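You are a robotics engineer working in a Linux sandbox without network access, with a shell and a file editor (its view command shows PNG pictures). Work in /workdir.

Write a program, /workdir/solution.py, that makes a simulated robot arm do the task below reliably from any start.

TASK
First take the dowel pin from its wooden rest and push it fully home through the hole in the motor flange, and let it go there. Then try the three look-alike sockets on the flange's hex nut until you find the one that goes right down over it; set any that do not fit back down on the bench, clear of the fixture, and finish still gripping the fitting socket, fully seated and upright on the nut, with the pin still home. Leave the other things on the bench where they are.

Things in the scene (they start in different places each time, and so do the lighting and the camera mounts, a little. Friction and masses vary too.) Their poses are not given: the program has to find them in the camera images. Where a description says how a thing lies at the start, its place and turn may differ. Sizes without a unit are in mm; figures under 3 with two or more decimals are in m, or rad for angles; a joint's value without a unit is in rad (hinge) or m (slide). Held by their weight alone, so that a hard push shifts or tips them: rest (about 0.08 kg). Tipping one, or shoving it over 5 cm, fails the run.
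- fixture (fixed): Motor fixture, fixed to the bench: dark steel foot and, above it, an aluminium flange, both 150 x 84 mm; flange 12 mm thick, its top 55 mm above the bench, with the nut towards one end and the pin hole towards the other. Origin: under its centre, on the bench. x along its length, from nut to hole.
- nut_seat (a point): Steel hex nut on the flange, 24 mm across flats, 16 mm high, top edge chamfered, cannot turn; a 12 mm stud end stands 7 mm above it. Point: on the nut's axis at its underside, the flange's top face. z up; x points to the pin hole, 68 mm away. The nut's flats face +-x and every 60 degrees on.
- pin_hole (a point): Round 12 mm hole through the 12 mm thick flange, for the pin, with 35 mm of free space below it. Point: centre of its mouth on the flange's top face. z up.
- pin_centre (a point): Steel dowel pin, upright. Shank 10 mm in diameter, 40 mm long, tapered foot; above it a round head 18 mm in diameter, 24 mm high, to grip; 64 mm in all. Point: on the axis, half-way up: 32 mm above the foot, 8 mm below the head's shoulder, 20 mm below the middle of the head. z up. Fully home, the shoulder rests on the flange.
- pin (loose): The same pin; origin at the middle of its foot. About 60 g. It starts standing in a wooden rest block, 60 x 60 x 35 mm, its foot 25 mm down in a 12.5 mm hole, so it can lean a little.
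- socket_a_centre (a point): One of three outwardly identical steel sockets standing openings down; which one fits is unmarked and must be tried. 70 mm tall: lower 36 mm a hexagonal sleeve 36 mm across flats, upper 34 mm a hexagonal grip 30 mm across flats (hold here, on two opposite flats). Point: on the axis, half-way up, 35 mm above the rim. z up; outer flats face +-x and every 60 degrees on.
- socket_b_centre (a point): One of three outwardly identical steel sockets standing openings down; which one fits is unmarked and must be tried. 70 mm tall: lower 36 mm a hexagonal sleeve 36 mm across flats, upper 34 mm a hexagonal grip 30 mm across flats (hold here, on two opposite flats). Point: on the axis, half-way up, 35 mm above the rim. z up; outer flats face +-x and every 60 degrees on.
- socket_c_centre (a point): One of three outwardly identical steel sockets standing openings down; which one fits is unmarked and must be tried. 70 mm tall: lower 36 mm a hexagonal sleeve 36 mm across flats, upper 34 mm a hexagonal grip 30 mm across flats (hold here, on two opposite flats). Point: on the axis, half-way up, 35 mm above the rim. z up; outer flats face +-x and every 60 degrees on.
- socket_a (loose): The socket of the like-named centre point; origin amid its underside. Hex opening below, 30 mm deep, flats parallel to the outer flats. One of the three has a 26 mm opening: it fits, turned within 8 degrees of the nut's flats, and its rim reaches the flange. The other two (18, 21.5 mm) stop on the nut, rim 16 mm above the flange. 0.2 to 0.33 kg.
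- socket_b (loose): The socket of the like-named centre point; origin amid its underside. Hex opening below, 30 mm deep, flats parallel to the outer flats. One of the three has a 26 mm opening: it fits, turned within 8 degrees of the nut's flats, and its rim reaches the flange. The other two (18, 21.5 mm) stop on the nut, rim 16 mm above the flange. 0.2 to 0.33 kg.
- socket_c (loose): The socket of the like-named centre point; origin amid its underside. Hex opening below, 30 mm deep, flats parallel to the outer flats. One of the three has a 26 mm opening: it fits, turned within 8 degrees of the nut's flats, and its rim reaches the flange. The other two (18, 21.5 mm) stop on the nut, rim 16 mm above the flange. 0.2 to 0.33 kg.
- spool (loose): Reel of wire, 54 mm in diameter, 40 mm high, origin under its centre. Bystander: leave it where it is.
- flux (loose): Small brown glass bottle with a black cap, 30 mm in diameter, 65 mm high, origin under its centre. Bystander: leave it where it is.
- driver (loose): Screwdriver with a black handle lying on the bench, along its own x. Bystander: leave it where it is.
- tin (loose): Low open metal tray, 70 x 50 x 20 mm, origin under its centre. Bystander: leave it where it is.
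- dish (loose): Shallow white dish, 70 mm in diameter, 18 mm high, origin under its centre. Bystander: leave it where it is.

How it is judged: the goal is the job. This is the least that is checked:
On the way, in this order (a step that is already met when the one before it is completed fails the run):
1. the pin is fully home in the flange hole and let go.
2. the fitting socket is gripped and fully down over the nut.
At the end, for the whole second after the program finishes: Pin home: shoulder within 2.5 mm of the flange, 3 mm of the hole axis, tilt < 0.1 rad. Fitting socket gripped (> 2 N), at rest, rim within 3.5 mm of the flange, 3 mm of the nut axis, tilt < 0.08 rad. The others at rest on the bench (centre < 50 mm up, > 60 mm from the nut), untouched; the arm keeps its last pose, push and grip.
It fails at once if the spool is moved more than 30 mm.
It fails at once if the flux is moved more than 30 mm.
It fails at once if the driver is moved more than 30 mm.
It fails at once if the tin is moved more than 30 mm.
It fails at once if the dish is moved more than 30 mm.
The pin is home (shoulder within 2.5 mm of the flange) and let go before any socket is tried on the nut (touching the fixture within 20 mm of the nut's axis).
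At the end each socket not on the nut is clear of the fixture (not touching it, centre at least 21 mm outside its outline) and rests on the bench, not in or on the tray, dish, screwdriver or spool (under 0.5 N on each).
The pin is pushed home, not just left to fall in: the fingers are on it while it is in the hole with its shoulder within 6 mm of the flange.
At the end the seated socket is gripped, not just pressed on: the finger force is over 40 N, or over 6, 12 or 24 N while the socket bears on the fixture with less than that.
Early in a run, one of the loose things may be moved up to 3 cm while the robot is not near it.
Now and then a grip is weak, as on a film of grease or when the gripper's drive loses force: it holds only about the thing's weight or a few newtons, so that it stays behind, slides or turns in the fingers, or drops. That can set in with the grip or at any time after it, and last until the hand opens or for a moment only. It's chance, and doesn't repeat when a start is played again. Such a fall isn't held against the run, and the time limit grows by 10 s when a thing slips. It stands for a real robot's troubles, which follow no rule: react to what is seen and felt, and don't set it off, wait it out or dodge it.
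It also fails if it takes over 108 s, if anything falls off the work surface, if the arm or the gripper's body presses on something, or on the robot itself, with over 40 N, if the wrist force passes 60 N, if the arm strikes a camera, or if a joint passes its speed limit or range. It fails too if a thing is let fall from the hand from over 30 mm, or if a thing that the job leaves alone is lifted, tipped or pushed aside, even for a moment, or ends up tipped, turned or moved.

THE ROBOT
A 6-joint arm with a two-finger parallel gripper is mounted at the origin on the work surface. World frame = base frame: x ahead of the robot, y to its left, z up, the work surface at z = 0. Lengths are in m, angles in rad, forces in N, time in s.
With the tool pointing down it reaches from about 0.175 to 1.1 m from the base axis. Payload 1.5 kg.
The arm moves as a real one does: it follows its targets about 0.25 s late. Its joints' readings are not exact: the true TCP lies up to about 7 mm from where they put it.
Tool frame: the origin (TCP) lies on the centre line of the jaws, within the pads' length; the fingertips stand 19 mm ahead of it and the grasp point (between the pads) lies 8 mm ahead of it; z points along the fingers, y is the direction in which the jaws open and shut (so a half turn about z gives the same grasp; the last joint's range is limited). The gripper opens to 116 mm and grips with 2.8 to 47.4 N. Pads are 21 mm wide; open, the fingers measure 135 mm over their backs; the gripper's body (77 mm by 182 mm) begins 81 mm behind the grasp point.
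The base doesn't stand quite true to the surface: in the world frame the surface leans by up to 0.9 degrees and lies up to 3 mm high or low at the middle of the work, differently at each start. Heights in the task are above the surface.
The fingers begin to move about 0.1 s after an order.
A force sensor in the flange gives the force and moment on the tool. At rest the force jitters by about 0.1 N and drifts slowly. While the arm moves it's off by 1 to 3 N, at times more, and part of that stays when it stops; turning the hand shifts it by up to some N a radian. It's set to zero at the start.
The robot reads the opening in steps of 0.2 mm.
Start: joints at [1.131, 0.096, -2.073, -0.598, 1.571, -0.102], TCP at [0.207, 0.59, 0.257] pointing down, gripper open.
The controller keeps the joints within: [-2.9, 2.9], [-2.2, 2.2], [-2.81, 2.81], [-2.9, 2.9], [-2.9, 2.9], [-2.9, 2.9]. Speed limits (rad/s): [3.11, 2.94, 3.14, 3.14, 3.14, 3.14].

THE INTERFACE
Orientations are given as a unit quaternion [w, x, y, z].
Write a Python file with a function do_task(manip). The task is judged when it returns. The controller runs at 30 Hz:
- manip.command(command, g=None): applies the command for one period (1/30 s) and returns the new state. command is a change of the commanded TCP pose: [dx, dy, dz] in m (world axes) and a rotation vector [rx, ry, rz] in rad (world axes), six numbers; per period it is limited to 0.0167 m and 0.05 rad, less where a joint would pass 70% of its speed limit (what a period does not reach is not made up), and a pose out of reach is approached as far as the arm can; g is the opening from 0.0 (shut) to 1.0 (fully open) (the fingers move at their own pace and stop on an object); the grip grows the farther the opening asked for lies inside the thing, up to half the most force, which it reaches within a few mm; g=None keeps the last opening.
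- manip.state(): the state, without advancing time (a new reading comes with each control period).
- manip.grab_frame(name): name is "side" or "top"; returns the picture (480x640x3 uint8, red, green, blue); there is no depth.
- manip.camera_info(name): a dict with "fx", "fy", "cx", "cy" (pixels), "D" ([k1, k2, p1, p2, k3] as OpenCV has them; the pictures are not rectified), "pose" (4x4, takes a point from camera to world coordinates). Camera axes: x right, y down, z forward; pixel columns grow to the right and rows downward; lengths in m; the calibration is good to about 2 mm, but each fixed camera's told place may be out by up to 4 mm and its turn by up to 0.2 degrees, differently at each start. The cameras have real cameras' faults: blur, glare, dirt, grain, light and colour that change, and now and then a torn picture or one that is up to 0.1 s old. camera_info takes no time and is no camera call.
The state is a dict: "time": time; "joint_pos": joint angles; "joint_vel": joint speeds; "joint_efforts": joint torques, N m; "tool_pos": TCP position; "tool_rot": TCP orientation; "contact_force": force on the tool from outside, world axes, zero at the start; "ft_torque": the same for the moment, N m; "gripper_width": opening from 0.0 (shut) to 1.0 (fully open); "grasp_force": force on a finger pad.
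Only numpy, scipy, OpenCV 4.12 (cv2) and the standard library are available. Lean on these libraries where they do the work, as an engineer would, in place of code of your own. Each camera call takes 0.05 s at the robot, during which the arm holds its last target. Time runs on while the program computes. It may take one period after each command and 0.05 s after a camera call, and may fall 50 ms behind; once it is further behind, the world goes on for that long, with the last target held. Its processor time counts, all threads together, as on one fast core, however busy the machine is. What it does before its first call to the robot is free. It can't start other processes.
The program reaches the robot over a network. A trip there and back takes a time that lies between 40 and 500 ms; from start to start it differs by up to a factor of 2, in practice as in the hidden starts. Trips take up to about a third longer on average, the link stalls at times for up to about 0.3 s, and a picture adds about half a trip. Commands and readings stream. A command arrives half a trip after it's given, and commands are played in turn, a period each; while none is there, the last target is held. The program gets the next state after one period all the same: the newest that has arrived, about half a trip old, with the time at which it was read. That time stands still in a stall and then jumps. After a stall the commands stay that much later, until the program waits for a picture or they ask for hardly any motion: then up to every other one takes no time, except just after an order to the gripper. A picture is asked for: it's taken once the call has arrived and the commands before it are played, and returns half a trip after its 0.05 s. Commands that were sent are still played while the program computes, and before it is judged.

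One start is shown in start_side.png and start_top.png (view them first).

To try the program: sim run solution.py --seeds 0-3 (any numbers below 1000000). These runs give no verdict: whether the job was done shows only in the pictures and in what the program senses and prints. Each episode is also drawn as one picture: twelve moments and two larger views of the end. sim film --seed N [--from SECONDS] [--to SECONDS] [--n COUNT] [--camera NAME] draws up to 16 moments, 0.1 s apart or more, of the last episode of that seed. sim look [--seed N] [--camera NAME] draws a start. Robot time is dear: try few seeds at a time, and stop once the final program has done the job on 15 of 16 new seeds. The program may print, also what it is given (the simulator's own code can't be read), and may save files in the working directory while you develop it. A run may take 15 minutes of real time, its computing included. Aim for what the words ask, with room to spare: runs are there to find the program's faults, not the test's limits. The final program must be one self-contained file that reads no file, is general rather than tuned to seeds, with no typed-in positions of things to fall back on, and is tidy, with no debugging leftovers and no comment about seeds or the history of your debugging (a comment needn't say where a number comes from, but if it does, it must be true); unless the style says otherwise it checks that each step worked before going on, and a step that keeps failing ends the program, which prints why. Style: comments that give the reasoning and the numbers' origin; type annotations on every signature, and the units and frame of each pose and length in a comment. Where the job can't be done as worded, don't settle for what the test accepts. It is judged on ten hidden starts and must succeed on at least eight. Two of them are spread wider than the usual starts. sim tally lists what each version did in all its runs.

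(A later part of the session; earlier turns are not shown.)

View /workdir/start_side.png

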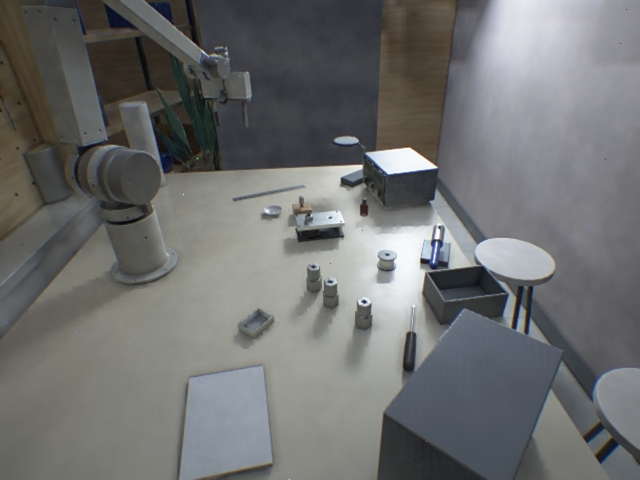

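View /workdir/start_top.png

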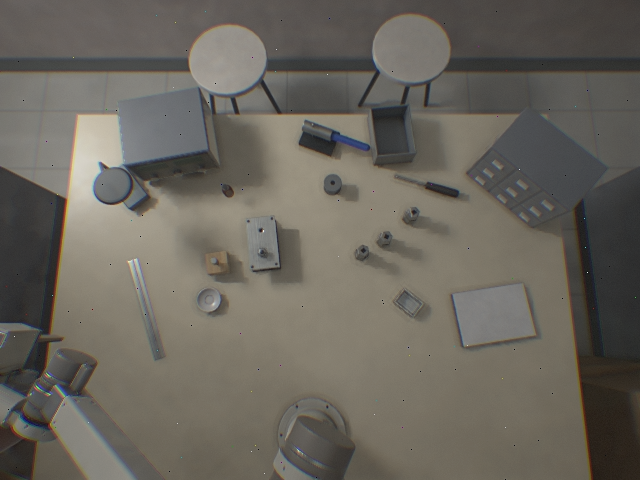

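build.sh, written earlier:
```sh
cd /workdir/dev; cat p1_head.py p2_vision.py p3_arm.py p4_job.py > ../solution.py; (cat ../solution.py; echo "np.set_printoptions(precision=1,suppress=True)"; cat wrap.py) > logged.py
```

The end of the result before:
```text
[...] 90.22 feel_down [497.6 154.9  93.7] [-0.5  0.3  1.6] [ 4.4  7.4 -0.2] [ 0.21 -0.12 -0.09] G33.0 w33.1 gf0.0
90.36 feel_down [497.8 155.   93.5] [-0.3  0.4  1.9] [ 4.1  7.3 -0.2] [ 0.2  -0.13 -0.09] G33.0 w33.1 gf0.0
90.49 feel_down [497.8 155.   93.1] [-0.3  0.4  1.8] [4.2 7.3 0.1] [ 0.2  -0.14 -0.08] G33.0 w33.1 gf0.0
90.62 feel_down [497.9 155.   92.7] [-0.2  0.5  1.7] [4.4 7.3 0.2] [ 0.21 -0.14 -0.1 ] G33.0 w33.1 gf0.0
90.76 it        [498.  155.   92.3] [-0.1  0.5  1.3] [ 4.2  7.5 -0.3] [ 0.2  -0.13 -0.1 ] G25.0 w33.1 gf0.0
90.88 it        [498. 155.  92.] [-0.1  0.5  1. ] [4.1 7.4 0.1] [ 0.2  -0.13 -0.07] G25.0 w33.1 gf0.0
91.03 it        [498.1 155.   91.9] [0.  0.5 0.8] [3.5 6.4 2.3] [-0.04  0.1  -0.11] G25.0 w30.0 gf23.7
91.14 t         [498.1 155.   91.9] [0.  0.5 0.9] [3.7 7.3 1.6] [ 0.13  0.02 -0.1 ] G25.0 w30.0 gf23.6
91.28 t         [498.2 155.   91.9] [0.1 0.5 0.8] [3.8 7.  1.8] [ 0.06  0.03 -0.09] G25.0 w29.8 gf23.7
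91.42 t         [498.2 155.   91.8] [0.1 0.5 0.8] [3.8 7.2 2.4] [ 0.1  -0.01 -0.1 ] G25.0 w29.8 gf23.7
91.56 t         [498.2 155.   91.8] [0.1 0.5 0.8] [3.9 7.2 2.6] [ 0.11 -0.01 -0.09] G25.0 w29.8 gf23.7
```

```bash
cd /workdir; cat dev/p1_head.py dev/p2_vision.py
```

```bash
cd /workdir; cat dev/p3_arm.py
```

```bash
cd /workdir; cat dev/p4_job.py; cat dev/wrap.py dev/build.sh dev/show.py dev/pick.py dev/tl.py
```

View /workdir/start_top.png

View /workdir/start_side.png

```text
"""Push the dowel pin home, then find the socket that fits the nut and seat it.

The top camera finds the parts, but camera and arm disagree by up to a
centimetre and both fits have 1 mm of play. So the fingers first feel for the
flange and the nut, which ties the camera to the arm's own readings. Each part
is then gripped twice, from two sides, which leaves it centred in the hand.

Units are m, rad, N and s. Positions are in world axes, in one of two frames:
  seen frame  where the top camera puts a thing; heights are above the bench;
  arm frame   where the joint readings put the middle of the fingertips.
A yaw is a turn about world z; the tool's yaw is the heading of its x axis, so
the jaws close along yaw + 90 degrees.
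"""
from __future__ import annotations

from dataclasses import dataclass
from typing import Any, Callable, Sequence

import cv2
import numpy as np
from scipy import ndimage, optimize
from scipy.spatial.transform import Rotation

Array = np.ndarray
SIXTH = np.pi / 3  # rad, the turn after which a hexagon repeats

# Sizes from the task's description (m).
FLANGE_TOP = 0.055
FLANGE_HALF = np.array([0.075, 0.042])
NUT_FLATS, NUT_HEIGHT, STUD_HEIGHT = 0.024, 0.016, 0.023
NUT_TO_HOLE = 0.068
PIN_HEAD, PIN_SHANK, PIN_LENGTH = 0.018, 0.040, 0.064
PIN_FOOT_AT_REST, REST_TOP = 0.010, 0.035
SOCKET_TOP, SLEEVE_TOP = 0.070, 0.036
SOCKET_FLATS, SLEEVE_FLATS = 0.030, 0.036

# Measured in rectified top pictures (m; fixture frame, x from nut to hole).
SCREWS = np.array([[1, 1], [1, -1], [-1, 1], [-1, -1]]) * [0.0665, 0.034]
NUT_X = -0.032
DRIVE_HALF = 0.0055  # half the side of the dark square on top of a socket


class Failure(Exception):
    """A step has failed for good; the message says why."""


def heading(angle: Any) -> Array:
    """Unit vector(s) in the horizontal plane at the given angle(s) (rad)."""
    return np.stack([np.cos(angle), np.sin(angle)], -1)


def turn(angle: float) -> Array:
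    """2 x 2 rotation by angle (rad)."""
    return np.stack([heading(angle), heading(angle + np.pi / 2)], -1)


def wrap(angle: Any, period: float) -> Any:
    """The angle (rad) nearest zero that equals the given one modulo period."""
    return (angle + period / 2) % period - period / 2


def at_height(xy: Array, z: Any) -> Array:
    """Points (..., 3) from horizontal positions (..., 2) and heights (m)."""
    return np.concatenate([xy, np.broadcast_to(z, xy.shape[:-1])[..., None]], -1)


# ------------------------------------------------------------------ vision

# Plan views cover the bench in front of the robot (m, seen frame).
PLAN_ORIGIN, PLAN_CELL, PLAN_SIZE = np.array([0.20, -0.55]), 0.0015, (440, 733)
RING = heading(np.arange(24) * np.pi / 12)
# The top lens draws red, green and blue at these scales (fitted to its pictures).
FRINGES = (1.0044, 1.0, 0.9951)


@dataclass
class Pose:
    """Where a thing stands: xy (m) and yaw (rad), in the frame its user names."""
    xy: Array
    yaw: float = 0.0


class Camera:
    """A fixed camera's calibration."""

    def __init__(self, info: dict[str, Any]) -> None:
        pose = np.asarray(info["pose"], float)
        self.axes, self.eye = pose[:3, :3], pose[:3, 3]  # world frame, m
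        self.focal = np.array([info["fx"], info["fy"]])
        self.centre = np.array([info["cx"], info["cy"]])
        self.distortion = np.asarray(info["D"], float)
        self.plan_maps: dict[float, Array] = {}

    def project(self, points: Array) -> Array:
        """Pixels of world points (..., 3) (m). This is OpenCV's lens model, written
        out because cv2.projectPoints also builds a Jacobian, too slow for a plan view."""
        local = (points - self.eye) @ self.axes
        x, y = local[..., 0] / local[..., 2], local[..., 1] / local[..., 2]
        k1, k2, p1, p2, k3 = self.distortion
        r2 = x * x + y * y
        radial = 1 + r2 * (k1 + r2 * (k2 + r2 * k3))
        return self.centre + self.focal * np.stack(
            [x * radial + 2 * p1 * x * y + p2 * (r2 + 2 * x * x),
             y * radial + 2 * p2 * x * y + p1 * (r2 + 2 * y * y)], -1)

    def plan_map(self, height: float) -> Array:
        """The pixel of each plan cell, for the level plane at height (m)."""
        if height not in self.plan_maps:
            cells = np.stack(np.meshgrid(*map(np.arange, PLAN_SIZE)), -1)
            points = at_height(PLAN_ORIGIN + PLAN_CELL * cells, height)
            self.plan_maps[height] = self.project(points).astype(np.float32)
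        return self.plan_maps[height]


class Plan:
    """A picture rectified to one level plane, in which things at that height have
    their true size. Log channels make the lighting a mere offset."""

    def __init__(self, camera: Camera, picture: Array, height: float) -> None:
        flat = cv2.remap(picture, camera.plan_map(height), None, cv2.INTER_CUBIC,
                         borderMode=cv2.BORDER_REPLICATE)
        red, green, blue = cv2.split(np.log(flat.clip(0) + 5))
        self.grey = (red + 2 * green + blue) / 4
        # Steel is bluer than the cream bench and wood redder; shadows are neither.
        # The bench fills most of the view, so its tint is the median.
        self.steel, self.wood = (blur(tint - np.median(tint[::4, ::4]), 0.0018)
                                 for tint in (blue - (red + green) / 2, red - green))


def blur(layer: Array, sigma: float) -> Array:
    """A plan layer smoothed by a Gaussian of sigma (m)."""
    return cv2.GaussianBlur(layer, (0, 0), sigma / PLAN_CELL)


def sample(layer: Array, xy: Array) -> Array:
    """A plan layer's values at positions (..., 2) (m, seen frame)."""
    cells = (xy - PLAN_ORIGIN) / PLAN_CELL
    return ndimage.map_coordinates(layer, [cells[..., 1], cells[..., 0]], order=1, mode="nearest")


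def peaks(layer: Array, floor: float) -> Array:
    """Positions (n, 2) (m, seen frame) of a plan layer's local maxima above floor."""
    tops = (layer == cv2.dilate(layer, np.ones((9, 9), np.uint8))) & (layer > floor)
    return PLAN_ORIGIN + PLAN_CELL * np.argwhere(tops)[:, ::-1]


def centroid(layer: Array, xy: Array, radius: float) -> Array:
    """Centre (m, seen frame) of the upper half of the bump within radius (m) of xy."""
    offsets = patch_offsets(radius, 21)
    for _ in range(2):
        values = sample(layer, xy + offsets)
        weights = (values - (values.max() + values.min()) / 2).clip(0) + 1e-9
        xy = xy + np.average(offsets, 0, weights)
    return xy


def merge_frames(frames: Sequence[Array]) -> Array:
    """One float picture from several of a still scene, with stuck pixels and colour fringes mended."""
    picture = np.mean(np.array(frames, np.float32), 0)
    neighbours = np.array([[1, 1, 1], [1, 0, 1], [1, 1, 1]], np.uint8)
    stuck = ((picture > 1.25 * cv2.dilate(picture, neighbours) + 8)
             | (picture < 0.6 * cv2.erode(picture, neighbours) - 4)).any(2)
    picture[stuck] = cv2.medianBlur(picture, 3)[stuck]
    rows, columns = picture.shape[:2]
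    return cv2.merge([
        cv2.warpAffine(channel, cv2.getRotationMatrix2D(((columns - 1) / 2, (rows - 1) / 2), 0, 1 / scale),
                       (columns, rows), flags=cv2.INTER_CUBIC, borderMode=cv2.BORDER_REPLICATE)
        for channel, scale in zip(cv2.split(picture), FRINGES)]).clip(0)


def find_fixture(camera: Camera, picture: Array) -> Pose | None:
    """The fixture's centre and x axis (seen frame), from its four dark corner screws."""
    plan = Plan(camera, picture, FLANGE_TOP)
    dots = blur(plan.grey, 0.005) - blur(plan.grey, 0.0022)
    # The black-hat answers to small dark spots only, not to dark edges.
    disc = cv2.getStructuringElement(cv2.MORPH_ELLIPSE, (11, 11))
    spots = np.minimum(cv2.morphologyEx(blur(plan.grey, 0.0018), cv2.MORPH_BLACKHAT, disc), 2.5 * dots)
    votes = np.sqrt(cv2.dilate(spots, np.ones((3, 3), np.uint8)).clip(0, 0.35))
    # Try each spot as one screw, at every yaw, with steel required in between.
    seeds = peaks(spots * (blur(plan.steel, 0.01) > 0), 0.06)
    if not len(seeds):
        return None
    yaws = np.radians(np.arange(0, 360, 1.5))
    layouts = np.array([SCREWS @ turn(yaw).T for yaw in yaws])
    centres = seeds[:, None] - layouts[:, 0]
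    scores = sample(votes, centres[:, :, None] + layouts).sum(-1)
    face = sample(blur(plan.steel, 0.003), centres[:, :, None] + 0.6 * layouts).min(-1)
    scores += 15 * face.clip(None, 0.05)
    for flat_index in np.argsort(-scores, None)[:10]:
        i, j = np.unravel_index(flat_index, scores.shape)
        found = np.array([centroid(dots, p, 0.006) for p in centres[i, j] + layouts[j]])
        # Fit to all four screws; failing that, leave out one that dirt or glare has spoilt.
        fits = [fit_screws(found, np.arange(4) != left_out) for left_out in (4, 0, 1, 2, 3)]
        pose, misfit = fits[0] if fits[0][1] < 0.0012 else min(fits[1:], key=lambda fit: fit[1])
        if misfit < 0.0012:
            # The screws can't tell the ends apart, but the flange is plain around the hole.
            ends = [pose.xy + side * NUT_X * heading(pose.yaw) for side in (1, -1)]
            around = np.vstack([0.013 * RING, 0.016 * RING, 0.019 * RING])
            busy = [sample(plan.grey, end + around).std() for end in ends]
            return Pose(pose.xy, wrap(pose.yaw + np.pi * (busy[1] > busy[0]), 2 * np.pi))
    return None


def fit_screws(found: Array, used: Array) -> tuple[Pose, float]:
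    """The pose that lays the used SCREWS on those found (m, seen frame), and the worst miss (m)."""
    model, seen = SCREWS[used] @ [1, 1j], found[used] @ [1, 1j]
    spread = model - model.mean()
    similarity = np.vdot(spread, seen) / np.vdot(spread, spread)
    centres = seen - model * similarity
    centre = centres.mean()
    return Pose(np.array([centre.real, centre.imag]), np.angle(similarity)), np.abs(centres - centre).max()


def outside_flange(fixture: Pose, xy: Array) -> Any:
    """Distance (m) of positions (..., 2) from the flange's outline; 0 within it."""
    local = np.abs((xy - fixture.xy) @ turn(fixture.yaw))
    return np.linalg.norm((local - FLANGE_HALF).clip(0), axis=-1)


def patch_offsets(radius: float, count: int) -> Array:
    """Offsets (n, 2) (m) of a count x count grid, cut to a disc of radius (m)."""
    steps = np.linspace(-radius, radius, count)
    offsets = np.stack(np.meshgrid(steps, steps), -1).reshape(-1, 2)
    return offsets[np.hypot(*offsets.T) <= radius]


def correlation(values: Array, template: Array) -> Array:
    """Correlation coefficient along the last axis, which haze and glare leave unchanged."""
    a, b = (v - v.mean(-1, keepdims=True) for v in (values, template))
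    return (a * b).sum(-1) / np.sqrt((a * a).sum(-1) * (b * b).sum(-1) + 1e-12)


def within(distance: Array, radius: float) -> Array:
    """1 within radius (m) and 0 beyond, with an edge as soft as the pictures'."""
    return (0.5 + (radius - distance) / 0.005).clip(0, 1)


def find_pin(camera: Camera, picture: Array) -> Array | None:
    """The head (m, seen frame) of the pin standing in its rest: a steel spot amid wood."""
    height = PIN_FOOT_AT_REST + PIN_LENGTH - 0.002  # what shows is mostly the head's top
    plan = Plan(camera, picture, height)
    woodiness = plan.wood - plan.steel / 2
    spots = blur(woodiness, 0.009) - blur(woodiness, 0.004)
    xy = peaks(spots * (blur(woodiness, 0.012) > 0.02), 0.005)
    if not len(xy):
        return None
    offsets = patch_offsets(0.052, 35)
    # The block is lower than the head, so it is seen nearer the point under the camera.
    block = (camera.eye[:2] - xy) * (height - 0.7 * REST_TOP) / camera.eye[2]
    template = (within(np.linalg.norm(offsets - block[:, None], axis=-1), 0.035)
                - within(np.hypot(*offsets.T), 0.010))
    scores = correlation(sample(woodiness, xy[:, None] + offsets), template)
    return centroid(-woodiness, xy[scores.argmax()], 0.014) if scores.max() > 0.68 else None


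def socket_candidates(camera: Camera, picture: Array) -> tuple[Array, Array]:
    """Positions (n, 2) (m, seen frame) and scores (0 to 1) of what may be upright sockets:
    a dark spot in a steel body of the right outline, with bench around it."""
    plan = Plan(camera, picture, SOCKET_TOP)
    dots = blur(plan.grey, 0.0075) - blur(plan.grey, 0.0033)
    xy = peaks(dots, 0.02)
    # The foot is seen displaced towards the point under the camera.
    foot = ((camera.eye[:2] - xy) * SOCKET_TOP / camera.eye[2])[:, None]
    offsets = patch_offsets(0.032, 25) + foot / 2
    body = np.max([within(np.linalg.norm(offsets - share * foot, axis=-1), radius)
                   for share, radius in ((0, 0.016), (0.5, 0.0185), (1, 0.018))], 0)
    outline = correlation(sample(plan.steel.clip(None, 0.15), xy[:, None] + offsets), body)
    face = patch_offsets(0.013, 15)
    drive = correlation(sample(plan.grey, xy[:, None] + face), -within(np.hypot(*face.T), 0.006))
    # The spool has a dark spot too, but is as steely 22 mm out as nearer in.
    rim = np.percentile(sample(plan.steel, xy[:, None] + 0.0215 * RING), 25, axis=1)
    core = np.median(sample(plan.steel, xy[:, None] + 0.012 * RING), axis=1)
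    scores = outline.clip(0) * drive.clip(0) * (1.25 - rim / core.clip(0.01)).clip(0, 1)
    order = np.argsort(-scores)[:8]
    return np.array([centroid(dots, p, 0.007) for p in xy[order]]), scores[order]


def socket_faces(eye: Array, yaw: float) -> list[Array]:
    """A socket's faces (m, about its foot) that face the eye, the farthest first."""
    normals = heading(yaw + SIXTH * np.arange(6))
    corners = heading(yaw + SIXTH * (np.arange(7) - 0.5)) / np.sqrt(3)
    faces = []
    for flats, low, high in ((SLEEVE_FLATS, 0, SLEEVE_TOP), (SOCKET_FLATS, SLEEVE_TOP, SOCKET_TOP)):
        for i in np.flatnonzero(normals @ eye[:2] > flats / 2):
            faces.append(at_height(flats * corners[[i, i + 1, i + 1, i]], [low, low, high, high]))
        faces.append(at_height(flats * corners[:6], high))
    drive = heading(yaw + np.pi / 2 * (np.arange(4) - 0.5)) * DRIVE_HALF * np.sqrt(2)
    return faces + [at_height(drive, SOCKET_TOP)]


def fit_socket(camera: Camera, picture: Array, xy: Array) -> Pose:
    """The pose (seen frame; yaw = a flat's normal) of the socket near xy (m).

    A socket is only 13 pixels wide, too few to trace its outline. So it is drawn
    at a trial pose, each face takes the shade that suits the picture best, and
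    the pose that leaves the least unexplained wins."""
    size, fine = 25, 6  # patch side (pixels), and drawing steps to a pixel
    corner = np.rint(camera.project(at_height(xy, SLEEVE_TOP))).astype(int) - size // 2
    patch = picture[corner[1]:corner[1] + size, corner[0]:corner[0] + size] @ [0.25, 0.5, 0.25]
    patch = np.log(patch / np.median(patch) + 0.3).ravel()
    pixel = np.arange(size * fine) // fine
    pixel = (pixel[:, None] * size + pixel).ravel()

    def draw(pose: Array) -> Array:
        """How much of each pixel the bench (first) and each face cover; pose is x, y, yaw."""
        foot = at_height(pose[:2], 0.0)
        faces = socket_faces(camera.eye - foot, pose[2])
        outline = (camera.project(np.vstack(faces) + foot) - corner + 0.5) * fine - 0.5
        polygons = np.split(np.rint(16 * outline).astype(np.int32), np.cumsum([len(f) for f in faces[:-1]]))
        labels = np.zeros((size * fine, size * fine), np.uint8)
        for label, polygon in enumerate(polygons, 1):
            cv2.fillConvexPoly(labels, polygon, label, shift=4)
        cover = np.bincount(labels.ravel().astype(int) * size ** 2 + pixel, minlength=(len(faces) + 1) * size ** 2)
        return ndimage.gaussian_filter(cover.reshape(-1, size, size) / fine ** 2, (0, 0.55, 0.55))

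    near = (4 * ndimage.gaussian_filter(1 - draw(np.append(xy, 0))[0], 1.5)).clip(0, 1).ravel()
    bearing = np.arctan2(*(np.mgrid[:size, :size] - size // 2))
    # Shadows make the bench's shade vary around the socket.
    shadows = np.array([wave(k * bearing) for k in (1, 2) for wave in (np.cos, np.sin)])

    def misfit(pose: Array) -> float:
        """Robust (soft L1) residual, so that glints count for little; pose is x, y, yaw."""
        cover = draw(pose)
        basis = np.vstack([cover, cover[0] * shadows]).reshape(-1, size ** 2) * near
        loss = np.ones(size ** 2)
        for _ in range(2):
            weighted = basis / loss
            shades = np.linalg.solve(weighted @ basis.T + 0.01 * np.eye(len(basis)), weighted @ (patch * near))
            loss = np.hypot(1, (patch * near - shades @ basis) / 0.05)
        return float(loss.sum())

    # With the square on top, the look repeats only every half turn.
    starts = sorted((np.append(xy, yaw) for yaw in np.radians(np.arange(0, 180, 10))), key=misfit)
    steps = np.vstack([np.zeros(3), np.diag([0.0007, 0.0007, 0.07])])
    fits = [optimize.minimize(misfit, start, method="Nelder-Mead",
                              options={"initial_simplex": start + steps, "maxfev": 30}) for start in starts[:2]]
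    best = min(fits, key=lambda fit: fit.fun).x
    return Pose(best[:2], best[2])
```

```text

# --------------------------------------------------------------------- arm

RATE = 30.0          # Hz
MAX_OPENING = 0.116  # m
TIP_AHEAD = 0.019    # m, from the TCP to the fingertips
# Just inside what the controller passes in one period: 0.0167 m and 0.05 rad.
MAX_STEP, MAX_TWIST = 0.0165, 0.0495
SPEED, TURN_SPEED = 0.40, 1.35  # m/s, rad/s
# The arm was measured to follow like a delay and a 0.14 s first-order lag. Commanding
# the path most of that lag ahead removes the slow tail at the end of every move.
LOOK_AHEAD = 0.11  # s
# A touch is reported some 0.3 s late, so a feeling move never commands more than a set lead
# (m) beyond the last reading; that bounds the force however slow the link is. Measured per
# mm: up to 35 N for fingertips on the flange, 11 N for a held thing, 13 N for a jaw on the nut.
BARE_LEAD, HELD_LEAD, JAW_LEAD = 0.0011, 0.0022, 0.0030
# In contact the servos no longer work against friction, so a joint that reverses stands still
# until its command has crossed a dead band. These are the base joint's, from its torque readings.
BASE_FRICTION, BASE_STIFFNESS = 9.6, 2200.0  # N m, N m/rad
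FIRM_GRIP = 18.0  # N on a pad; a full grip reads 23 to 24 N


class Arm:
    """Streams downward-pointing fingertip poses (x, y, z in m, arm frame; yaw in rad)."""

    def __init__(self, manip: Any) -> None:
        self.manip = manip
        self.readings = [manip.state()]
        self.pose = np.append(self.tip, self.yaw)  # where the fingertips are meant to be
        self.sent = self.pose.copy()               # the sum of all commands so far
        self.trim = np.zeros(4)                    # added to the commands to cancel servo error
        self.opening = self.width                  # m, the opening asked for

    @property
    def tip(self) -> Array:
        """The fingertips' position as last read (m, arm frame)."""
        state = self.readings[-1]
        return state["tool_pos"] + Rotation.from_quat(np.roll(state["tool_rot"], -1)).apply([0, 0, TIP_AHEAD])

    @property
    def yaw(self) -> float:
        """The tool's yaw as last read (rad)."""
        x_axis = Rotation.from_quat(np.roll(self.readings[-1]["tool_rot"], -1)).apply([1, 0, 0])
        return float(np.arctan2(x_axis[1], x_axis[0]))

    @property
    def width(self) -> float:
        """The opening as last read (m)."""
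        return self.readings[-1]["gripper_width"] * MAX_OPENING

    def read(self, key: str, count: int = 1) -> Any:
        """The mean of the last count readings of a state entry."""
        return np.mean([state[key] for state in self.readings[-count:]], 0)

    def step(self, velocity: Any = 0.0) -> None:
        """Command self.pose for one period; velocity (m/s, rad/s) is the path's there."""
        change = self.pose + self.trim + LOOK_AHEAD * velocity - self.sent
        change[:3] *= MAX_STEP / max(MAX_STEP, np.linalg.norm(change[:3]))
        change[3] = np.clip(change[3], -MAX_TWIST, MAX_TWIST)
        self.sent += change
        self.readings.append(self.manip.command([*change[:3], 0.0, 0.0, change[3]],
                                                float(np.clip(self.opening / MAX_OPENING, 0, 1))))

    def wait(self, seconds: float, until: Callable[[], bool] = lambda: False) -> bool:
        """Hold the pose for seconds, or until the test passes; True if it did."""
        for _ in range(round(seconds * RATE)):
            self.step()
            if until():
                return True
        return False

    def move(self, *legs: tuple[Sequence[float], float], check: Callable[[], None] = lambda: None) -> None:
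        """Run through (pose, speed in m/s) legs with rounded corners; check runs each period."""
        poses, times = [self.pose], [0.0]
        for pose, speed in legs:
            start, end = poses[-1], np.array(pose, float)
            swing = np.arctan2(end[1], end[0]) - np.arctan2(start[1], start[0])
            # The last joint undoes the base's swing too, and is cut off at 70% of 3.14 rad/s.
            times.append(times[-1] + max(np.linalg.norm(end[:3] - start[:3]) / speed,
                                         abs(end[3] - start[3]) / TURN_SPEED,
                                         abs(end[3] - start[3] - swing) / 1.7, abs(swing) / 1.5, 1e-6))
            poses.append(end)
        window = np.hanning(12)[1:-1]  # rounds each change of velocity over a third of a second
        clock = np.arange(-len(window), times[-1] * RATE + len(window)) / RATE
        path = np.stack([np.convolve(np.interp(clock, times, axis), window / window.sum(), "valid")
                         for axis in np.transpose(poses)], -1)
        for pose, velocity in zip(path[1:], np.gradient(path, axis=0)[1:] * RATE):
            self.pose = pose
            self.step(velocity)
            check()
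        self.pose = poses[-1]

    def settle(self, tolerance: float = 0.002) -> None:
        """Wait until the readings put the fingertips within tolerance (m) of their pose."""
        for _ in range(3):
            if self.wait(1.5, lambda: np.abs(self.error()).max() < tolerance):
                return
            self.trim += self.error() * [1, 1, 1, 4]
        raise Failure("the arm does not reach its target")

    def error(self) -> Array:
        """Pose less reading (m); the yaw's as the arc it makes at 0.25 m."""
        return np.append(self.pose[:3] - self.tip, wrap(self.pose[3] - self.yaw, 2 * np.pi) / 4)

    def feel_down(self, floor: float, limit: float, zero: Array, lead: float,
                  check: Callable[[], None] = lambda: None) -> bool:
        """Lower the fingertips to floor (m, arm frame); True if something stops them first.
        limit (N) is the upward push at which to stop at once, zero the force reading (N, world
        axes) when touching nothing, and lead (m) how far the command may run ahead."""
        heights, slack = [], 0.0
        for _ in range(round(20 * RATE)):
            push = self.read("contact_force") - zero
            heights.append(self.tip[2])
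            stuck = len(heights) > 15 and heights[-15] - heights[-1] < 0.0004
            if push[2] > limit or np.linalg.norm(push) > 25 or (stuck and push[2] > 6):
                return True
            if heights[-1] < floor + 0.0005:
                return False
            if np.linalg.norm(push) < 1.5:
                self.trim[:2] += 0.02 * self.error()[:2]
                slack *= 0.9
            elif stuck:
                slack = min(slack + 0.00005, 0.003)  # rubbing at the side, with a joint in its dead band
            lowest = max(floor - 0.0003, heights[-1] - lead) - slack
            self.pose[2] -= np.clip(self.pose[2] - lowest, -0.1 * lead, 0.1 * lead)
            self.step()
            check()
        raise Failure("the arm does not go down")

    def sweep(self, reach: float, twist: float, check: Callable[[], None]) -> bool:
        """Slide the held thing, still pressed down, reach (m) to each side while rocking it by
        twist (rad); True, and stopped there, if it sinks in. Only the base and the last joint
        move, because reversing the others would upset the height."""
        start, origin = self.pose.copy(), self.tip
        radius = np.hypot(*origin[:2])
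        across = heading(np.arctan2(origin[1], origin[0]) + np.pi / 2)
        speed, overrun = 0.005, 0.0017  # m/s, and the way (m) made before a reading has its effect
        torque = self.read("joint_efforts")[0]
        way, sunk, phase = (1 if torque > 0 else -1), False, 0.0
        for direction in (way, -way):
            self.pose[:2] += across * radius * (direction * BASE_FRICTION - torque) / BASE_STIFFNESS
            torque = direction * BASE_FRICTION
            for _ in range(round(3 * RATE)):
                sunk = self.tip[2] < origin[2] - 0.001
                aside = (self.tip - origin)[:2] @ across
                if sunk or direction * aside > (reach - overrun if direction == way else reach):
                    break
                phase += 2 * np.pi / RATE
                self.pose[:2] += across * direction * speed / RATE
                self.pose[3] = start[3] + twist * np.sin(phase)
                self.step()
                check()
            if sunk:
                break
        self.pose[:2] = start[:2] + across * (aside + direction * overrun / 2)
        self.pose[3] += wrap(self.yaw - self.pose[3], 2 * np.pi) if sunk else start[3] - self.pose[3]
        return sunk

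    def grip(self, size: float) -> float:
        """Close at full force on a thing of about size (m); returns the width reached (m)."""
        # Asking for only a little less lets a lost thing show at once as a narrower opening.
        self.opening = size - 0.005
        self.wait(2.0, lambda: self.width < size - 0.004 or self.squeezing())
        return self.width

    def squeezing(self) -> bool:
        """Whether the last three readings show the fingers at rest on something."""
        recent = self.readings[-3:]
        return (recent[-1]["time"] - recent[0]["time"] > 0.04  # the clock stands still in a stall
                and min(state["grasp_force"] for state in recent) > 1
                and np.ptp([state["gripper_width"] for state in recent]) < 0.001)

    def release(self, opening: float) -> None:
        """Open to opening (m) and wait until the fingers are seen to move off."""
        held, self.opening = self.width, opening
        if not self.wait(2.0, lambda: self.width > min(held + 0.002, opening - 0.001)):
            raise Failure("the gripper does not open")
```

```text

# --------------------------------------------------------------------- job

# Where the fingertips take hold (m): above the pin's shoulder, and above the socket's rim.
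# Both leave room for the bench's lean, some 5 mm between the fixture and the parts.
PIN_HOLD, SOCKET_HOLD = 0.007, 0.044
# Openings (m) for coming down around a thing whose place is known to a few mm.
PIN_OPENING, SOCKET_OPENING = 0.042, 0.052
# Whatever hangs lowest travels at this height (m): the seated pin is the tallest thing
# in the way, at 79 mm, and rounded corners and sticking joints take the rest.
CLEAR_HEIGHT = 0.097
SOCKET_SCORE = 0.38  # in sample pictures sockets scored 0.44 and up, all else 0.34 at most


class Slipped(Exception):
    """The thing in the hand has been lost, or was never gripped."""


@dataclass
class Socket:
    """A socket's last known place on the bench (seen frame), and whether it has been tried."""
    pose: Pose
    tried: bool = False


class Job:
    """The task's steps and what is known of the scene."""

    def __init__(self, manip: Any) -> None:
        self.manip = manip
        self.camera = Camera(manip.camera_info("top"))
        self.arm = Arm(manip)
        self.offset = np.zeros(3)  # arm frame less seen frame (m), felt at the nut
        self.zero = np.zeros(3)    # the force reading (N, world axes) with the load touching nothing
        self.pin = np.array([0.5, 0.3])
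        self.sockets: list[Socket] = []
        self.fixture = self.locate_fixture()  # seen frame
        self.nut = self.fixture.xy + NUT_X * heading(self.fixture.yaw)  # m, seen frame
        self.hole = self.nut + NUT_TO_HOLE * heading(self.fixture.yaw)  # m, seen frame

    def run(self) -> None:
        """Do the whole job, or raise Failure."""
        self.feel_fixture()
        self.home_pin()
        self.seat_socket()

    def say(self, message: str) -> None:
        """Report progress."""
        print(f"{self.arm.read('time'):5.1f} s  {message}")

    # ---- looking

    def picture(self, frames: int = 2) -> Array:
        """A cleaned picture from the top camera."""
        return merge_frames([self.manip.grab_frame("top") for _ in range(frames)])

    def locate_fixture(self) -> Pose:
        """Find the fixture (seen frame), and the sockets with it, while the arm is out of view."""
        for frames in (2, 4, 6):
            picture = self.picture(frames)
            fixture = find_fixture(self.camera, picture)
            if fixture is not None:
                self.fixture = fixture
                self.update_sockets(picture)
                return fixture
        raise Failure("the fixture is not to be seen")

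    def update_sockets(self, picture: Array) -> list[Socket]:
        """Bring the sockets' poses up to date; returns those that the picture shows."""
        places, scores = socket_candidates(self.camera, picture)
        places = places[(scores > SOCKET_SCORE) & (outside_flange(self.fixture, places) > 0.005)][:3]
        seen = []
        # Nearest first, so that a socket that was moved can't take its neighbour's name.
        pairs = sorted((np.linalg.norm(xy - socket.pose.xy), i, j)
                       for i, xy in enumerate(places) for j, socket in enumerate(self.sockets))
        unclaimed = set(range(len(places)))
        for distance, i, j in pairs:
            socket = self.sockets[j]
            if i in unclaimed and distance < 0.045 and not any(socket is other for other in seen):
                unclaimed.remove(i)
                seen.append(socket)
                if distance > 0.0025:
                    self.say(f"socket moved {distance*1e3:.1f}")
                    socket.pose = fit_socket(self.camera, picture, places[i])
        for i in sorted(unclaimed)[:3 - len(self.sockets)]:
            self.sockets.append(Socket(fit_socket(self.camera, picture, places[i])))
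            seen.append(self.sockets[-1])
        return seen

    def stand_back(self, xy: Array) -> None:
        """Swing the empty hand aside, so that the top camera sees the bench at xy (m, seen frame)."""
        bearing = np.arctan2(xy[1], xy[0])
        bearing += 0.6 * np.sign(np.arctan2(*self.arm.pose[1::-1]) - bearing)
        self.travel(0.45 * heading(bearing), CLEAR_HEIGHT, self.nearest_yaw(bearing + np.pi / 2, np.pi))
        self.arm.settle(0.01)

    # ---- moving

    def goal(self, xy: Array, height: float, yaw: float) -> Array:
        """The arm pose (arm frame) for fingertips at xy and height (m, seen frame) and yaw (rad)."""
        return np.append(np.append(xy, height) + self.offset, yaw)

    def nearest_yaw(self, yaw: float, period: float) -> float:
        """The yaw (rad) equal to the given one modulo period that takes the least turning,
        leaning towards the middle of the last joint's range."""
        near = np.clip(self.arm.pose[3], -1.0, 1.0)
        return near + wrap(yaw - near, period)

    def travel(self, xy: Array, height: float, yaw: float, hang: float = 0.0,
               check: Callable[[], None] = lambda: None) -> None:
        """Go up, across and down to xy and height (m, seen frame) and yaw (rad), with a
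        thing hanging hang (m) below the fingertips."""
        end = self.goal(xy, height, yaw)
        cruise = max(CLEAR_HEIGHT + hang + self.offset[2], end[2])
        start = self.arm.pose
        self.arm.move(([*start[:2], max(cruise, start[2]), start[3]], 0.15),
                      ([*end[:2], cruise, yaw], SPEED), (end, 0.12), check=check)

    def rotate(self, yaw: float) -> None:
        """Turn the hand on the spot to yaw (rad)."""
        self.arm.move(([*self.arm.pose[:3], yaw], SPEED))

    def choose_yaws(self, xy: Array, yaw: float) -> tuple[float, float]:
        """Two tool yaws (rad) a quarter turn apart for gripping at xy (m, seen frame), the first
        equal to yaw modulo 60 degrees: those whose fingers sweep clear with the least turning."""
        others = [socket.pose.xy for socket in self.sockets if np.linalg.norm(socket.pose.xy - xy) > 0.02]
        bearing = np.arctan2(xy[1], xy[0])

        def cost(pair: tuple[float, float]) -> float:
            jaws = 0.031 * heading(np.linspace(*pair, 7) + np.pi / 2)  # the open fingers' middles
            fingers = xy + np.vstack([jaws, -jaws])
            gap = min([outside_flange(self.fixture, fingers).min()]
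                      + [np.linalg.norm(fingers - other, axis=1).min() - 0.021 for other in others])
            # The last joint reaches 2.9 rad each way from the base's bearing.
            overreach = max(0, np.abs(np.array(pair) - bearing).max() - 2.2)
            return -300 * min(gap, 0.02) + abs(pair[0] - self.arm.pose[3]) + 0.3 * abs(pair[1]) + 20 * overreach

        firsts = self.nearest_yaw(yaw, SIXTH) + SIXTH * np.arange(-2, 3)
        return min(((first, first + side * np.pi / 2) for first in firsts for side in (1, -1)), key=cost)

    def flange(self) -> float:
        """The height (m, arm frame) of the flange's top."""
        return FLANGE_TOP + self.offset[2]

    def over(self, xy: Array) -> bool:
        """Whether the hand is over xy (m, seen frame)."""
        return bool(np.linalg.norm(self.arm.tip[:2] - self.offset[:2] - xy) < 0.005)

    def grip_firmly(self, size: float) -> float:
        """Grip a thing of size (m), afresh if the grip feels weak; returns the width (m)."""
        for _ in range(3):
            if not -0.002 < self.arm.grip(size) - size < 0.006:
                raise Slipped
            if self.arm.read("grasp_force") > FIRM_GRIP:
                return self.arm.width
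            self.say("the grip feels weak")
            self.arm.release(size + 0.008)
        raise Failure("the gripper has no force")

    def holding(self, size: float) -> Callable[[], None]:
        """A check that raises Slipped once a thing of size (m) is no longer between the fingers."""
        def check() -> None:
            if self.arm.width < size - 0.002:
                raise Slipped
        return check

    def find_way(self, xy: Array, height: float, shifts: Sequence[float], reach: float, twist: float,
                 check: Callable[[], None]) -> bool:
        """Lower the held thing at xy until the fingertips are at height (m, seen frame); False if
        it won't go. Where it stops it is swept by reach (m) and twist (rad), and then set down
        afresh at each further shift (m) away from the robot."""
        arm, floor = self.arm, height + self.offset[2]
        yaw = arm.pose[3]
        for attempt, shift in enumerate(shifts):
            if attempt:
                above = np.append(xy + self.offset[:2] + shift * xy / np.linalg.norm(xy), [arm.tip[2], yaw])
                arm.move((arm.pose + [0, 0, 0.008, 0], 0.06), (above + [0, 0, 0.008, 0], 0.03),
                         (above + [0, 0, 0.004, 0], 0.03), check=check)
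                arm.settle(0.001)
            if not arm.feel_down(floor, 14.0, self.zero, HELD_LEAD, check):
                return True
            self.say(f"stopped at {(arm.tip[2]-self.flange())*1e3:.1f} {arm.read('contact_force')-self.zero} gf {arm.read('grasp_force'):.1f} yaw {np.degrees(yaw):.0f}")
            sunk = arm.sweep(reach, twist, check)
            self.say(f"sweep {sunk} {1e3*(arm.tip[:2]-xy-self.offset[:2])}")
            if sunk and not arm.feel_down(floor, 14.0, self.zero, HELD_LEAD, check):
                return True
        return False

    # ---- the fixture

    def feel_fixture(self) -> None:
        """Find self.offset: touch the flange, then close the jaws on two pairs of the nut's flats."""
        arm = self.arm
        # The jaws end up along the fixture, where the hand hides least from the camera.
        last = self.nearest_yaw(self.fixture.yaw + np.pi / 2, np.pi)
        arm.opening = 0.056
        # The stated errors of arm, bench and lean add up to 12 mm in height.
        arm.move((self.goal(self.nut, 0.11, last - SIXTH), SPEED),
                 (self.goal(self.nut, FLANGE_TOP + 0.012, last - SIXTH), 0.12))
        arm.settle()
        arm.wait(0.5)
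        arm.trim[:3] += arm.error()[:3]
        if not arm.feel_down(FLANGE_TOP - 0.015, 2.5, arm.read("contact_force", 5), BARE_LEAD):
            raise Failure("the fingers find no flange where the camera puts it")
        self.offset[2] = arm.tip[2] - FLANGE_TOP
        arm.pose[2] = arm.tip[2] + 0.005
        if not arm.wait(2.0, lambda: arm.read("grasp_force") == 0 and arm.error()[2] < 0.0048):
            raise Failure("the fingers do not come off the flange")
        normals, distances = [], []
        for yaw in (last - SIXTH, last):
            if normals:
                arm.move(([*arm.pose[:2] + normals[0] * (distances[0] - normals[0] @ arm.pose[:2]),
                           arm.pose[2], yaw], SPEED))
            normals.append(heading(yaw + np.pi / 2))
            distances.append(self.feel_nut(normals[-1]))
        self.offset[:2] = np.linalg.solve(normals, distances) - self.nut
        self.say(f"nut felt {np.round(1000 * self.offset, 1)} mm from where it was seen")

    def feel_nut(self, normal: Array) -> float:
        """Close the jaws along normal (unit, world axes) until one touches the nut; returns
        the nut's position along normal (m, arm frame)."""
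        arm = self.arm
        arm.opening = NUT_FLATS + 0.025
        for _ in range(round(10 * RATE)):
            arm.step()
            if arm.read("grasp_force") > 0.7:
                break
            if arm.width < NUT_FLATS - 0.002:
                raise Failure("the fingers find no nut where the camera puts it")
            arm.opening = min(arm.opening, max(arm.opening - 0.11 * JAW_LEAD, arm.width - JAW_LEAD))
        # The nut pushes the finger that touches it towards the side on which it stands.
        before = np.mean([state["contact_force"] for state in arm.readings[-7:-2]], 0)
        side = np.sign((arm.read("contact_force") - before)[:2] @ normal)
        distance = arm.tip[:2] @ normal + side * max(arm.width - NUT_FLATS, 0) / 2
        arm.opening = 0.056
        return distance

    # ---- the pin

    def home_pin(self) -> None:
        """Bring the pin from its rest, push it home and let it go."""
        for _ in range(4):
            try:
                if self.over(self.hole):
                    self.retake_pin()
                else:
                    self.take_pin(self.locate_pin())
                    self.enter_hole()
                if self.push_pin():
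                    self.say("the pin is home")
                    return
            except Slipped:
                self.say("the pin slipped")
                self.arm.release(PIN_OPENING)
        raise Failure("the pin keeps slipping")

    def locate_pin(self) -> Array:
        """The head (m, seen frame) of the pin in its rest, looked for afresh."""
        pin = find_pin(self.camera, self.picture())
        if pin is None:
            self.stand_back(self.pin)
            pin = find_pin(self.camera, self.picture(3))
        if pin is None:
            raise Failure("the pin is not to be seen in its rest")
        self.pin = pin
        return pin

    def take_pin(self, head: Array) -> None:
        """Grip the pin's head (m, seen frame) and draw the pin out of its rest."""
        arm = self.arm
        first, second = self.choose_yaws(head, arm.pose[3])
        arm.opening = PIN_OPENING
        self.travel(head, PIN_FOOT_AT_REST + PIN_SHANK + PIN_HOLD, first)
        # From here the arm hides none of the sockets, and it needs a moment to settle anyway.
        self.update_sockets(self.picture())
        arm.settle(0.0012)
        # Jaws centre a thing only in the direction in which they close, so grip both ways.
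        w=arm.grip(PIN_HEAD)
        arm.release(PIN_OPENING)
        self.rotate(second)
        self.grip_firmly(PIN_HEAD)
        self.say(f"pin widths {w*1e3:.1f} {arm.width*1e3:.1f}")
        if arm.width>.0176:
            arm.release(.022); arm.wait(.1); self.grip_firmly(PIN_HEAD); self.say(f"pin regrip {arm.width*1e3:.1f}")
        # Slowly, so that the light rest is not dragged along.
        arm.move((arm.pose + [0, 0, 0.030, 0], 0.06), check=self.holding(PIN_HEAD))

    def retake_pin(self) -> None:
        """Grip the head of the pin that has slid into the hole."""
        self.arm.move((self.goal(self.hole, FLANGE_TOP + PIN_HOLD, self.arm.pose[3]), 0.08))
        self.arm.settle(0.0012)
        self.zero = self.arm.read("contact_force", 4)
        self.grip_firmly(PIN_HEAD)

    def enter_hole(self) -> None:
        """Carry the held pin to the hole and lower it until its foot is well inside."""
        arm, check = self.arm, self.holding(PIN_HEAD)
        hang = PIN_SHANK + PIN_HOLD
        # The pin is least sure along the jaws, so turn them the way that the sweep goes.
        yaw = self.nearest_yaw(np.arctan2(self.hole[1], self.hole[0]), np.pi)
        self.travel(self.hole, FLANGE_TOP + hang + 0.007, yaw, hang, check)
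        arm.settle()
        self.zero = arm.read("contact_force", 4)
        # The taper catches the hole from 3 mm away, but a pin gripped aslant can be 4 mm out.
        if not self.find_way(self.hole, FLANGE_TOP + PIN_SHANK - 0.008, (0, 0.004, -0.004), 0.004, 0.0, check):
            raise Failure("the pin does not find the hole")

    def push_pin(self) -> bool:
        """Push the pin down the hole and let go; True if its shoulder was felt to stop it."""
        arm = self.arm
        # The fingers end above the flange, so a pin that slides in them gives no firm stop.
        firm = arm.feel_down(self.flange() + 0.001, 10.0, self.zero, HELD_LEAD, self.holding(PIN_HEAD))
        height = arm.tip[2] - self.flange()
        self.say(f"pin pushed {firm} {height*1e3:.1f} gf {arm.read('grasp_force'):.1f}")
        arm.pose[2] = arm.tip[2]
        arm.release(PIN_OPENING)
        return firm and height < PIN_HOLD + 0.007

    # ---- the sockets

    def seat_socket(self) -> None:
        """Try the sockets in turn, and stop holding the one that goes down over the nut."""
        self.update_sockets(self.picture())
        for _ in range(8):
            socket = self.next_socket()
            try:
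                self.take_socket(socket)
                last = sum(not other.tried for other in self.sockets) == 1
                if not socket.tried and self.try_socket(last):
                    self.arm.wait(0.5)
                    self.say(f"the fitting socket is seated {self.arm.width*1e3:.1f} {self.arm.read('contact_force',5)-self.zero}")
                    return
                socket.tried = True
                self.put_back(socket)
            except Slipped:
                self.say("the socket slipped")
                self.arm.release(SOCKET_OPENING)
                self.stand_back(socket.pose.xy)
                self.update_sockets(self.picture())
        raise Failure("no socket goes down over the nut")

    def next_socket(self) -> Socket:
        """The socket to pick up next: the nearest untried one."""
        untried = [socket for socket in self.sockets if not socket.tried]
        if not untried:
            raise Failure("no socket goes down over the nut")
        return min(untried, key=lambda socket: np.linalg.norm(socket.pose.xy - self.nut))

    def take_socket(self, socket: Socket) -> None:
        """Grip a socket on two flats, centred in the hand."""
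        arm = self.arm
        corners, flats = self.choose_yaws(socket.pose.xy, socket.pose.yaw)
        arm.opening = SOCKET_OPENING
        self.travel(socket.pose.xy, SOCKET_HOLD, corners)
        arm.settle(0.0012)
        # Closing just to the width over the corners centres it that way without turning it.
        arm.opening = SOCKET_FLATS / np.cos(SIXTH / 2)
        arm.wait(2.0, lambda: arm.width < arm.opening + 0.0008 or arm.squeezing())
        arm.release(SOCKET_OPENING)
        self.rotate(flats)
        # Pad friction can lock a socket askew. That shows as extra width, 0.3 mm a degree,
        # but not which way: try the same yaw again, then each side of it.
        for side in (0, 1, -1, None):
            excess = self.grip_firmly(SOCKET_FLATS) - SOCKET_FLATS
            self.say(f"socket width {arm.width*1e3:.1f} next {side}")
            if excess < 0.0003 or side is None:
                break
            if side == 0:
                skew = np.radians((excess + 0.0002) / 0.0003)
            arm.release(SOCKET_FLATS + 0.008)
            self.rotate(flats + side * skew)
        socket.pose = Pose(socket.pose.xy, arm.pose[3] + np.pi / 2)

    def try_socket(self, thorough: bool) -> bool:
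        """Lower the held socket onto the nut, searching more widely if thorough; True if it goes
        right down. Either way it is held afterwards."""
        arm, check = self.arm, self.holding(SOCKET_FLATS)
        yaw = self.nearest_yaw(self.fixture.yaw + np.pi / 2, SIXTH)
        self.travel(self.nut, FLANGE_TOP + STUD_HEIGHT + SOCKET_HOLD + 0.002, yaw, SOCKET_HOLD, check)
        arm.settle()
        self.zero = arm.read("contact_force", 4)
        # A socket that stops on the nut leaves the fingertips well above this height (m).
        passing = FLANGE_TOP + NUT_HEIGHT + SLEEVE_TOP + 0.001
        try:
            # The chamfer catches the opening from 2 mm away; sweep before calling it a misfit.
            if not self.find_way(self.nut, passing, (0, 0.0025, -0.0025) if thorough else (0,), 0.002, 0.06, check):
                return False
            arm.feel_down(self.flange() + SLEEVE_TOP + 0.003, 8.0, self.zero, HELD_LEAD, check)
            self.say(f"down at {(arm.tip[2]-self.flange())*1e3:.1f} {arm.read('contact_force')-self.zero} gf {arm.read('grasp_force'):.1f}")
        except Slipped:
            self.say("the socket slipped onto the nut")
            arm.release(SOCKET_OPENING)
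            arm.move((self.goal(self.nut, passing + 0.003, yaw), 0.08))
            arm.settle(0.0012)
            self.grip_firmly(SOCKET_FLATS)
        return self.socket_is_down()

    def socket_is_down(self) -> bool:
        """Whether the held socket's rim is on the flange; grips it afresh where it stands.

        The socket may have slid in the hand, so the hand's height proves nothing. But with
        the jaws a little open, the fingertips can only go down as far as its wider sleeve."""
        arm = self.arm
        arm.pose[:3] = *(self.nut + self.offset[:2]), arm.tip[2]
        arm.release(SOCKET_FLATS + 0.003)
        arm.wait(0.3)
        blocked = arm.feel_down(self.flange() + SLEEVE_TOP + 0.002, 2.5, arm.read("contact_force", 4), BARE_LEAD)
        self.say(f"sleeve blocked {blocked} {(arm.tip[2]-self.flange())*1e3:.1f}")
        if blocked:
            arm.move(([*arm.pose[:2], arm.tip[2] + SOCKET_HOLD - SLEEVE_TOP, arm.pose[3]], 0.05))
        arm.settle(0.0012)
        self.grip_firmly(SOCKET_FLATS)
        return not blocked

    def put_back(self, socket: Socket) -> None:
        """Stand the held socket where it came from."""
        arm, check = self.arm, self.holding(SOCKET_FLATS)
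        self.travel(socket.pose.xy, SOCKET_HOLD + 0.004, socket.pose.yaw - np.pi / 2, SOCKET_HOLD, check)
        arm.settle(0.003)
        floor = self.offset[2] + SOCKET_HOLD - 0.015
        if not arm.feel_down(floor, 2.5, arm.read("contact_force", 4), HELD_LEAD, check):
            raise Failure("the socket finds no bench")
        self.say(f"put down {1e3*(arm.tip[2]-floor)-15:.1f}")
        arm.pose[2] = arm.tip[2]
        arm.release(SOCKET_FLATS + 0.016)


def do_task(manip: Any) -> None:
    """Entry point."""
    try:
        Job(manip).run()
    except Failure as failure:
        print(f"Stopped: {failure}")

# ---- development logging wrapper
import pickle as _pk, time as _t, sys as _sys
_inner=do_task
class _M:
    def __init__(s,m): s.m=m; s.log=[]; s.pics=[]; s.P=None; s.info={c:m.camera_info(c) for c in('top','side')}
    def state(s):
        st=s.m.state()
        if s.P is None: s.P=np.array(st['tool_pos'])
        return st
    def camera_info(s,n): return s.m.camera_info(n)
    def grab_frame(s,n):
        f=s.m.grab_frame(n); s.pics.append((s.m.state()['time'],n,f)); return f
    def command(s,c,g=None):
        st=s.m.command(c,g); s.P=s.P+np.array(c[:3]); f=_sys._getframe(1); names=[]
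        while f and f.f_code.co_name!='do_task': names.append(f.f_code.co_name); f=f.f_back
        s.log.append(dict(st,P=s.P,G=g,tag='.'.join(names[::-1][:-1][-3:]))); return st
def do_task(m):
    M=_M(m)
    try: _inner(M)
    finally: _pk.dump(dict(log=M.log,pics=M.pics,info=M.info),open(f'/workdir/data/r_{_t.time():.3f}.pkl','wb'))
cd /workdir/dev; cat p1_head.py p2_vision.py p3_arm.py p4_job.py > ../solution.py; (cat ../solution.py; echo "np.set_printoptions(precision=1,suppress=True)"; cat wrap.py) > logged.py
import pickle,numpy as np,sys,glob
np.set_printoptions(precision=2,suppress=True,linewidth=220)
f=sys.argv[1]; f=sorted(glob.glob('/workdir/data/r_*'))[int(f)] if f.startswith('-') else f
L=pickle.load(open(f,'rb'))['log']; t0,t1,k=float(sys.argv[2]),float(sys.argv[3]),int(sys.argv[4])
for i,l in enumerate(L):
    if i%k==0 and t0<=l['time']<=t1:
        print(f"{l['time']:.2f} {l['tag'][-28:]:28}",((l['tool_pos']-[0,0,.019])*1e3).round(1),((l['tool_pos']-l['P'])*1e3).round(1),l['contact_force'].round(1),l['ft_torque'],f"G{l['G']*116:.1f} w{l['gripper_width']*116:.1f} gf{l['grasp_force']:.1f}")
import pickle,glob,sys
fs=sorted(glob.glob('/workdir/data/r_*'))[-24:]
print(min(fs[::-1],key=lambda f:abs(pickle.load(open(f,'rb'))['log'][-1]['time']-float(sys.argv[1]))))
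import pickle,sys,itertools,subprocess
L=pickle.load(open(subprocess.check_output(['python3','/workdir/dev/pick.py',sys.argv[1]]).decode().strip(),'rb'))['log']; t=0
for k,g in itertools.groupby(L,lambda l:l['tag']):
    g=list(g); print(f"{'.'.join(k.split('.')[-3:])} {g[-1]['time']-t:.1f}",end=' | '); t=g[-1]['time']
```

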